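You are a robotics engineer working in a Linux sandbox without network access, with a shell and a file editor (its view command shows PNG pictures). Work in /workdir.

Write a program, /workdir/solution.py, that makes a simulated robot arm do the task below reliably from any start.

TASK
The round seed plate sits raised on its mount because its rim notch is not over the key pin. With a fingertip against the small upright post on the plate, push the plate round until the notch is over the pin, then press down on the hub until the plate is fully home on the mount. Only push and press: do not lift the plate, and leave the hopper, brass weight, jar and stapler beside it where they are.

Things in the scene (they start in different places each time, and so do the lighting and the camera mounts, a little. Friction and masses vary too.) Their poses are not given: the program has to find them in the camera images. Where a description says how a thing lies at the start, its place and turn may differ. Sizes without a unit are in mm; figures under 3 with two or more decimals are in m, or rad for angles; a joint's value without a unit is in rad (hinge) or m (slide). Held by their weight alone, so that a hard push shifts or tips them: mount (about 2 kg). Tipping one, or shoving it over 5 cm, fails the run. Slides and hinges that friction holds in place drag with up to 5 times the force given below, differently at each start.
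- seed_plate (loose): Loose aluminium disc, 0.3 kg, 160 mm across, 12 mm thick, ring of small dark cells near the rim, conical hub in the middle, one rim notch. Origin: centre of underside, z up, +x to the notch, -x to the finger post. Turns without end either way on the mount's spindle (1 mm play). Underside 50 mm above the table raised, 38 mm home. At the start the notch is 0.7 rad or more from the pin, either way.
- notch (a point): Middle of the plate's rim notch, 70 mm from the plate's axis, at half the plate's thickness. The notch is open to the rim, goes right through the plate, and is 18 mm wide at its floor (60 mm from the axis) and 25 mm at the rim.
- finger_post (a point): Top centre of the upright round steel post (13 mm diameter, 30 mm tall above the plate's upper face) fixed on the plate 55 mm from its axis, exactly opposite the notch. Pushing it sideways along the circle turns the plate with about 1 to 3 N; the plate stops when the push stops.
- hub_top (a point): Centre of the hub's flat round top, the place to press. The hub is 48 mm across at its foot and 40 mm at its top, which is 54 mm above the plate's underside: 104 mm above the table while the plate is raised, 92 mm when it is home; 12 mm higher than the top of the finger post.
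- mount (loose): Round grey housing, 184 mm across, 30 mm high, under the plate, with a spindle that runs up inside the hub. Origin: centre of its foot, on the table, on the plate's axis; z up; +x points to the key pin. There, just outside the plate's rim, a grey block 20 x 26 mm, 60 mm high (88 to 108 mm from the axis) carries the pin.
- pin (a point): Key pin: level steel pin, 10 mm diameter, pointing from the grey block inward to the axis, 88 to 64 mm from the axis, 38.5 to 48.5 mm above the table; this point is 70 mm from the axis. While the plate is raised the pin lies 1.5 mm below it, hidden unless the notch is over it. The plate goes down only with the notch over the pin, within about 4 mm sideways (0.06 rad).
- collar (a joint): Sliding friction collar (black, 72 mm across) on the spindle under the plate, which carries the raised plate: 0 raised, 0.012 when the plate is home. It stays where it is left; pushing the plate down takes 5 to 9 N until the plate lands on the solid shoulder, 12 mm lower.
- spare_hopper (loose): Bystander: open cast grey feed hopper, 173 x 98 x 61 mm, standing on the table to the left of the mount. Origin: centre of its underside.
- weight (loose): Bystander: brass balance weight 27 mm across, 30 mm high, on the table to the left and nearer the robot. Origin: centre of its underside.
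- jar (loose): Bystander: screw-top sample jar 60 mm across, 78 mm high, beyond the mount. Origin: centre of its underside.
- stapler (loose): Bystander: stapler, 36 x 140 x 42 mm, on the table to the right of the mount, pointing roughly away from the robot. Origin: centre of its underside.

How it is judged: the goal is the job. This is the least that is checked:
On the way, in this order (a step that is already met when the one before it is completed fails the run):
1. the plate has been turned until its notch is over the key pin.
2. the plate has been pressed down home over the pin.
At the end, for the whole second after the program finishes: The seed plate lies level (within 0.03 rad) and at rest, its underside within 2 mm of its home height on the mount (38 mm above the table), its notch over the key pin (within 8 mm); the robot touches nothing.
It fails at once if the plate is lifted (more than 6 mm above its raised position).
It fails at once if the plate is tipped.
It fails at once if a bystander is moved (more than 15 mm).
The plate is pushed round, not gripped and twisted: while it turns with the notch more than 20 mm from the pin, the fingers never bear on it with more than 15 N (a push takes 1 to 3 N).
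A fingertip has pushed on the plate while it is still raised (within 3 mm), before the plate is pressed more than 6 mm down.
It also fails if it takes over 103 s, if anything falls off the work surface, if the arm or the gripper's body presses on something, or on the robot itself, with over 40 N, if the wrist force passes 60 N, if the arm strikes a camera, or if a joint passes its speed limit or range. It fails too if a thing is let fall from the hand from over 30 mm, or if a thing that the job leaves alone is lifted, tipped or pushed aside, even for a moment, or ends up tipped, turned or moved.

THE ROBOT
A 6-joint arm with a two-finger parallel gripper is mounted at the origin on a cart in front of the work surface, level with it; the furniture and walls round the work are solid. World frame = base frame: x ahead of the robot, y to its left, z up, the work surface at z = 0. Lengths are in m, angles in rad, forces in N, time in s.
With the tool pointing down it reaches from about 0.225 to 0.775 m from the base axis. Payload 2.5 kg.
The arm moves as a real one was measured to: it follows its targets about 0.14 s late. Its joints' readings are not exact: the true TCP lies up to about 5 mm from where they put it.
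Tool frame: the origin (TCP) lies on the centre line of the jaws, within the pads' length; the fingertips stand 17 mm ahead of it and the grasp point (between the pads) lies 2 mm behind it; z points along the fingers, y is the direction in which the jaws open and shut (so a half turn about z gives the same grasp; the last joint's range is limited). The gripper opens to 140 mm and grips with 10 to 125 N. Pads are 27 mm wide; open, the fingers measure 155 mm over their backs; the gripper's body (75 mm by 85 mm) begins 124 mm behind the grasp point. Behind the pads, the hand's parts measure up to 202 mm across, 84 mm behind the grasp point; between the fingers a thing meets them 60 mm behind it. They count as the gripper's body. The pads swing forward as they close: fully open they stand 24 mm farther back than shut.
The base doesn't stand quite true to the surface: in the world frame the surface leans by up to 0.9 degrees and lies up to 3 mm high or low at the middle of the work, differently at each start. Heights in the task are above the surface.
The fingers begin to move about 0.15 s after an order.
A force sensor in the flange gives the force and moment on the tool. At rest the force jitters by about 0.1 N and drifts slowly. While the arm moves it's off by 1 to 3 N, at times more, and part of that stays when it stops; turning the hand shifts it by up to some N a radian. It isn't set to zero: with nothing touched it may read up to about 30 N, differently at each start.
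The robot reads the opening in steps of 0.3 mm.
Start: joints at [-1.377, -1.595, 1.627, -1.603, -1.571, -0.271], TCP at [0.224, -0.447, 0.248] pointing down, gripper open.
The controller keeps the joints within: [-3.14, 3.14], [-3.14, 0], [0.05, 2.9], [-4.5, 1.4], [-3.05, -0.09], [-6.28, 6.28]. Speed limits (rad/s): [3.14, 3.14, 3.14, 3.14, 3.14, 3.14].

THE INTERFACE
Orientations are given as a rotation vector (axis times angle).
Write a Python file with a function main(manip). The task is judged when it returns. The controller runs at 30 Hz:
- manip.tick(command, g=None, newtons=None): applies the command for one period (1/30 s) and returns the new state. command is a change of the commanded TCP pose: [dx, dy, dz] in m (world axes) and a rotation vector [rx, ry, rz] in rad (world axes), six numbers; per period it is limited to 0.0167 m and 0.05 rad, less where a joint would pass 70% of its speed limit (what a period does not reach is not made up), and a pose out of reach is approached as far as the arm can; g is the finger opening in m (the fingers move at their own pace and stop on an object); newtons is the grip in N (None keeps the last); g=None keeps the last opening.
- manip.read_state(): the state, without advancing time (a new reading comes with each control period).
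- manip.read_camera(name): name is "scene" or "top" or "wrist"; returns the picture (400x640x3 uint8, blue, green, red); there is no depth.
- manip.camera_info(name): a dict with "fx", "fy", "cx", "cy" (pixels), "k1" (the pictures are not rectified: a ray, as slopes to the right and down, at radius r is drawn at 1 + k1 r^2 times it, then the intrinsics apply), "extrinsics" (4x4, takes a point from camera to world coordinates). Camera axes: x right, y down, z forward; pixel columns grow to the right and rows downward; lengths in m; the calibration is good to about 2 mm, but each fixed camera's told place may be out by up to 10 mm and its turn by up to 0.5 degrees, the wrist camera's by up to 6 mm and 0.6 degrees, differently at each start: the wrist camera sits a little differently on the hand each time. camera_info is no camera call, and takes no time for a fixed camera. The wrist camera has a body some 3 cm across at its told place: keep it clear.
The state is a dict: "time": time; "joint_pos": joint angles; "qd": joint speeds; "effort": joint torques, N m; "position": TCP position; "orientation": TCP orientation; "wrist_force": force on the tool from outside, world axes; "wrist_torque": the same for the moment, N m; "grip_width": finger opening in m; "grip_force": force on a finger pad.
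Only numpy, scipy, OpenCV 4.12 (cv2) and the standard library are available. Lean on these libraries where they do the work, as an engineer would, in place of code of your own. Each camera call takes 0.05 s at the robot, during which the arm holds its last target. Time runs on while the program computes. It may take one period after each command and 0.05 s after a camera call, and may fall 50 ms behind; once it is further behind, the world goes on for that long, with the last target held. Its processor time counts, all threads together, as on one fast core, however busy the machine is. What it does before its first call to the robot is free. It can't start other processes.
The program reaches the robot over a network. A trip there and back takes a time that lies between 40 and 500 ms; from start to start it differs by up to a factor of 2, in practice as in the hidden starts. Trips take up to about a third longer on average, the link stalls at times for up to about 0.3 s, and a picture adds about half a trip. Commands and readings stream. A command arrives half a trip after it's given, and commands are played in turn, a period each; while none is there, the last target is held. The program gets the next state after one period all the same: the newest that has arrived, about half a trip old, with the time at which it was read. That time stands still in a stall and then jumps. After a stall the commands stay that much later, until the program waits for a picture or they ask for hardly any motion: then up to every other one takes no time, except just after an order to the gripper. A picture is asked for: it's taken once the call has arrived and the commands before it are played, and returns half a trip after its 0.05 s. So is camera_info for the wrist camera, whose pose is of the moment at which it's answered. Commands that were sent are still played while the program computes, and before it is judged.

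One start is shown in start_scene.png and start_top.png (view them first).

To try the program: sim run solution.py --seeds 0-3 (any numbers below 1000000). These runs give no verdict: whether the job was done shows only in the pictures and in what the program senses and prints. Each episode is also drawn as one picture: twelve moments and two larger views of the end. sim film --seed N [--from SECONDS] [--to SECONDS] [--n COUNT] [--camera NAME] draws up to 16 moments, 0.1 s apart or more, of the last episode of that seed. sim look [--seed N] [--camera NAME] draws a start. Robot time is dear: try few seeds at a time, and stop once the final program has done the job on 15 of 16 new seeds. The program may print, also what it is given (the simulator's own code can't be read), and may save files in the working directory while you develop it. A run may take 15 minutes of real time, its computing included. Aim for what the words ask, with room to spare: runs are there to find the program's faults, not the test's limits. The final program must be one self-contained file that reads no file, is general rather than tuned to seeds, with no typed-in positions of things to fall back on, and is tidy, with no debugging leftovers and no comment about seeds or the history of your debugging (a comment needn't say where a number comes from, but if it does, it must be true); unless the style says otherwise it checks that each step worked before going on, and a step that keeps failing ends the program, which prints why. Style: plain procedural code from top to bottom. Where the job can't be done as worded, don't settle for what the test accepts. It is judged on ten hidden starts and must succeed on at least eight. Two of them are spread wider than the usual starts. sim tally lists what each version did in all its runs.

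View /workdir/start_scene.png

View /workdir/start_top.png

```bash
cd /workdir; ls -la; sim --help; sim run --help; sim look --help; sim film --help; nproc
```

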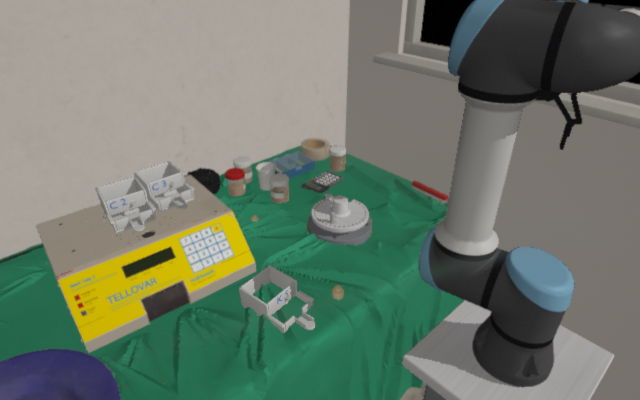

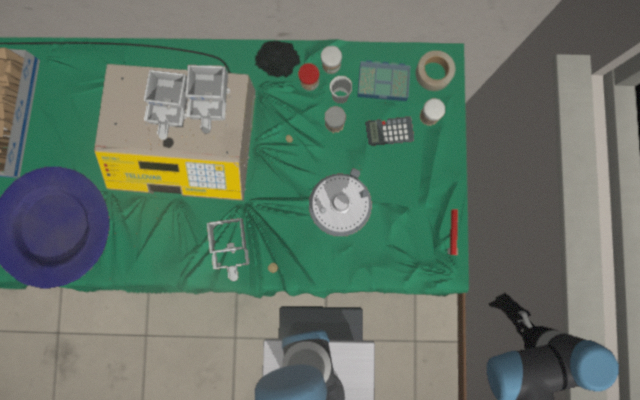

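```text
total 644
drwxr-xr-x  3 agent agent   4096 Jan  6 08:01 .
drwxr-xr-x 23 root  root    4096 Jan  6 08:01 ..
drwxr-xr-x  2 agent agent   4096 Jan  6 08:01 pics
-rw-r--r--  1 agent agent 275079 Jan  1  1970 start_scene.png
-rw-r--r--  1 agent agent 367409 Jan  1  1970 start_top.png
usage: sim [-h] {run,look,film,tally} ...

positional arguments:
  {run,look,film,tally}

options:
  -h, --help            show this help message and exit
usage: sim run [-h] [--seeds SEEDS] [--film] program

positional arguments:
  program

options:
  -h, --help     show this help message and exit
  --seeds SEEDS
  --film
usage: sim look [-h] [--seed SEED] [--camera CAMERA]

options:
  -h, --help       show this help message and exit
  --seed SEED
  --camera CAMERA
usage: sim film [-h] [--seed SEED] [--from START] [--to STOP] [--n N]
                [--camera CAMERA]

options:
  -h, --help       show this help message and exit
  --seed SEED
  --from START
  --to STOP
  --n N
  --camera CAMERA
4
```

```bash
cd /workdir; for s in 0 1 2 3 4 5 6 7; do sim look --seed $s --camera top; done; sim look --seed 0 --camera wrist; ls pics; python3 -c "import matplotlib" ; python3 -V
```

```bash
cd /workdir; mkdir -p d; cat > p0.py <<'E'
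import numpy as np, cv2
def main(manip):
    np.set_printoptions(precision=4,suppress=True)
    print(manip.read_state())
    for n in ("top","scene","wrist"):
        print(n, manip.camera_info(n))
    for i in range(5):
        print(manip.tick([0]*6)["time"])
E
sim run p0.py --seeds 0
```

```text
picture: /workdir/pics/look_1.png
picture: /workdir/pics/look_2.png
picture: /workdir/pics/look_3.png
picture: /workdir/pics/look_4.png
picture: /workdir/pics/look_5.png
picture: /workdir/pics/look_6.png
picture: /workdir/pics/look_7.png
picture: /workdir/pics/look_8.png
picture: /workdir/pics/look_9.png
look_1.png
look_2.png
look_3.png
look_4.png
look_5.png
look_6.png
look_7.png
look_8.png
look_9.png
Python 3.13.15
Traceback (most recent call last):
  File "<string>", line 1, in <module>
    import matplotlib
ModuleNotFoundError: No module named 'matplotlib'
```

```text
seed 0: ran (1.65 s)
  peaks (forces smoothed over 0.04 s; joint_speed as a share of its limit): {'wrist_N': 0.03, 'joint_speed': 0.0}
  printed:
    {'time': 0.0, 'joint_pos': array([-1.3773, -1.5945,  1.6272, -1.6035, -1.5708, -0.2713]), 'qd': array([ 0.0013, -0.0008, -0.0032, -0.0014, -0.003 , -0.0006]), 'effort': array([ -0.1526, -21.9912, -23.7378,  -2.6686,  -0.0031,   0.0035]), 'position': array([ 0.2241, -0.447 ,  0.2482]), 'orientation': array([-2.6734,  1.6501,  0.    ]), 'wrist_force': array([ 2.4356,  4.3707, -7.301 ]), 'wrist_torque': array([ 0.1369, -0.0142,  0.0379]), 'grip_force': 0.0, 'grip_width': 0.140012}
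    top {'fx': 472.2625669898212, 'fy': 472.2625669898212, 'cx': 325.5472021756945, 'cy': 193.66690881206097, 'k1': -0.03545874348011297, 'extrinsics': array([[-0.0002, -0.9919,  0.1269,  0.428 ],
           [-1.    ,  0.001 ,  0.0066, -0.0051],
           [-0.0067, -0.1269, -0.9919,  1.3967],
           [ 0.    ,  0.    ,  0.    ,  1.    ]])}
    scene {'fx': 426.04939582577526, 'fy': 426.04939582577526, 'cx': 318.3905937641905, 'cy': 197.82018436694065, 'k1': -0.039708660965778804, 'extrinsics': array([[-0.7   , -0.3741,  0.6083, -0.136 ],
           [-0.7135,  0.4014, -0.5743,  0.6245],
           [-0.0293, -0.836 , -0.5479,  0.7102],
           [ 0.    ,  0.    ,  0.    ,  1.    ]])}
    wrist {'fx': 381.0518703596632, 'fy': 381.0518703596632, 'cx': 313.87273360771906, 'cy': 198.93755102886044, 'k1': -0.04339666662327557, 'extrinsics': array([[-0.8941, -0.4374, -0.0963,  0.2695],
           [-0.4479,  0.8734,  0.1912, -0.5038],
           [ 0.0005,  0.2141, -0.9768,  0.4544],
           [ 0.    ,  0.    ,  0.    ,  1.    ]])}
    0.0917
    0.125
    0.1583
    0.1917
    0.225
seed 0 drawn, picture: /workdir/pics/film_1_0.png
1 run
```

```bash
cd /workdir; python3 -c "
import cv2,numpy as np
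im=[cv2.imread(f'pics/look_{i}.png') for i in range(1,10)]
print(im[0].shape)
cv2.imwrite('d/m.png',np.vstack([np.hstack(im[i:i+3]) for i in (0,3,6)]))
"
```

View /workdir/d/m.png

```text
(400, 640, 3)
```

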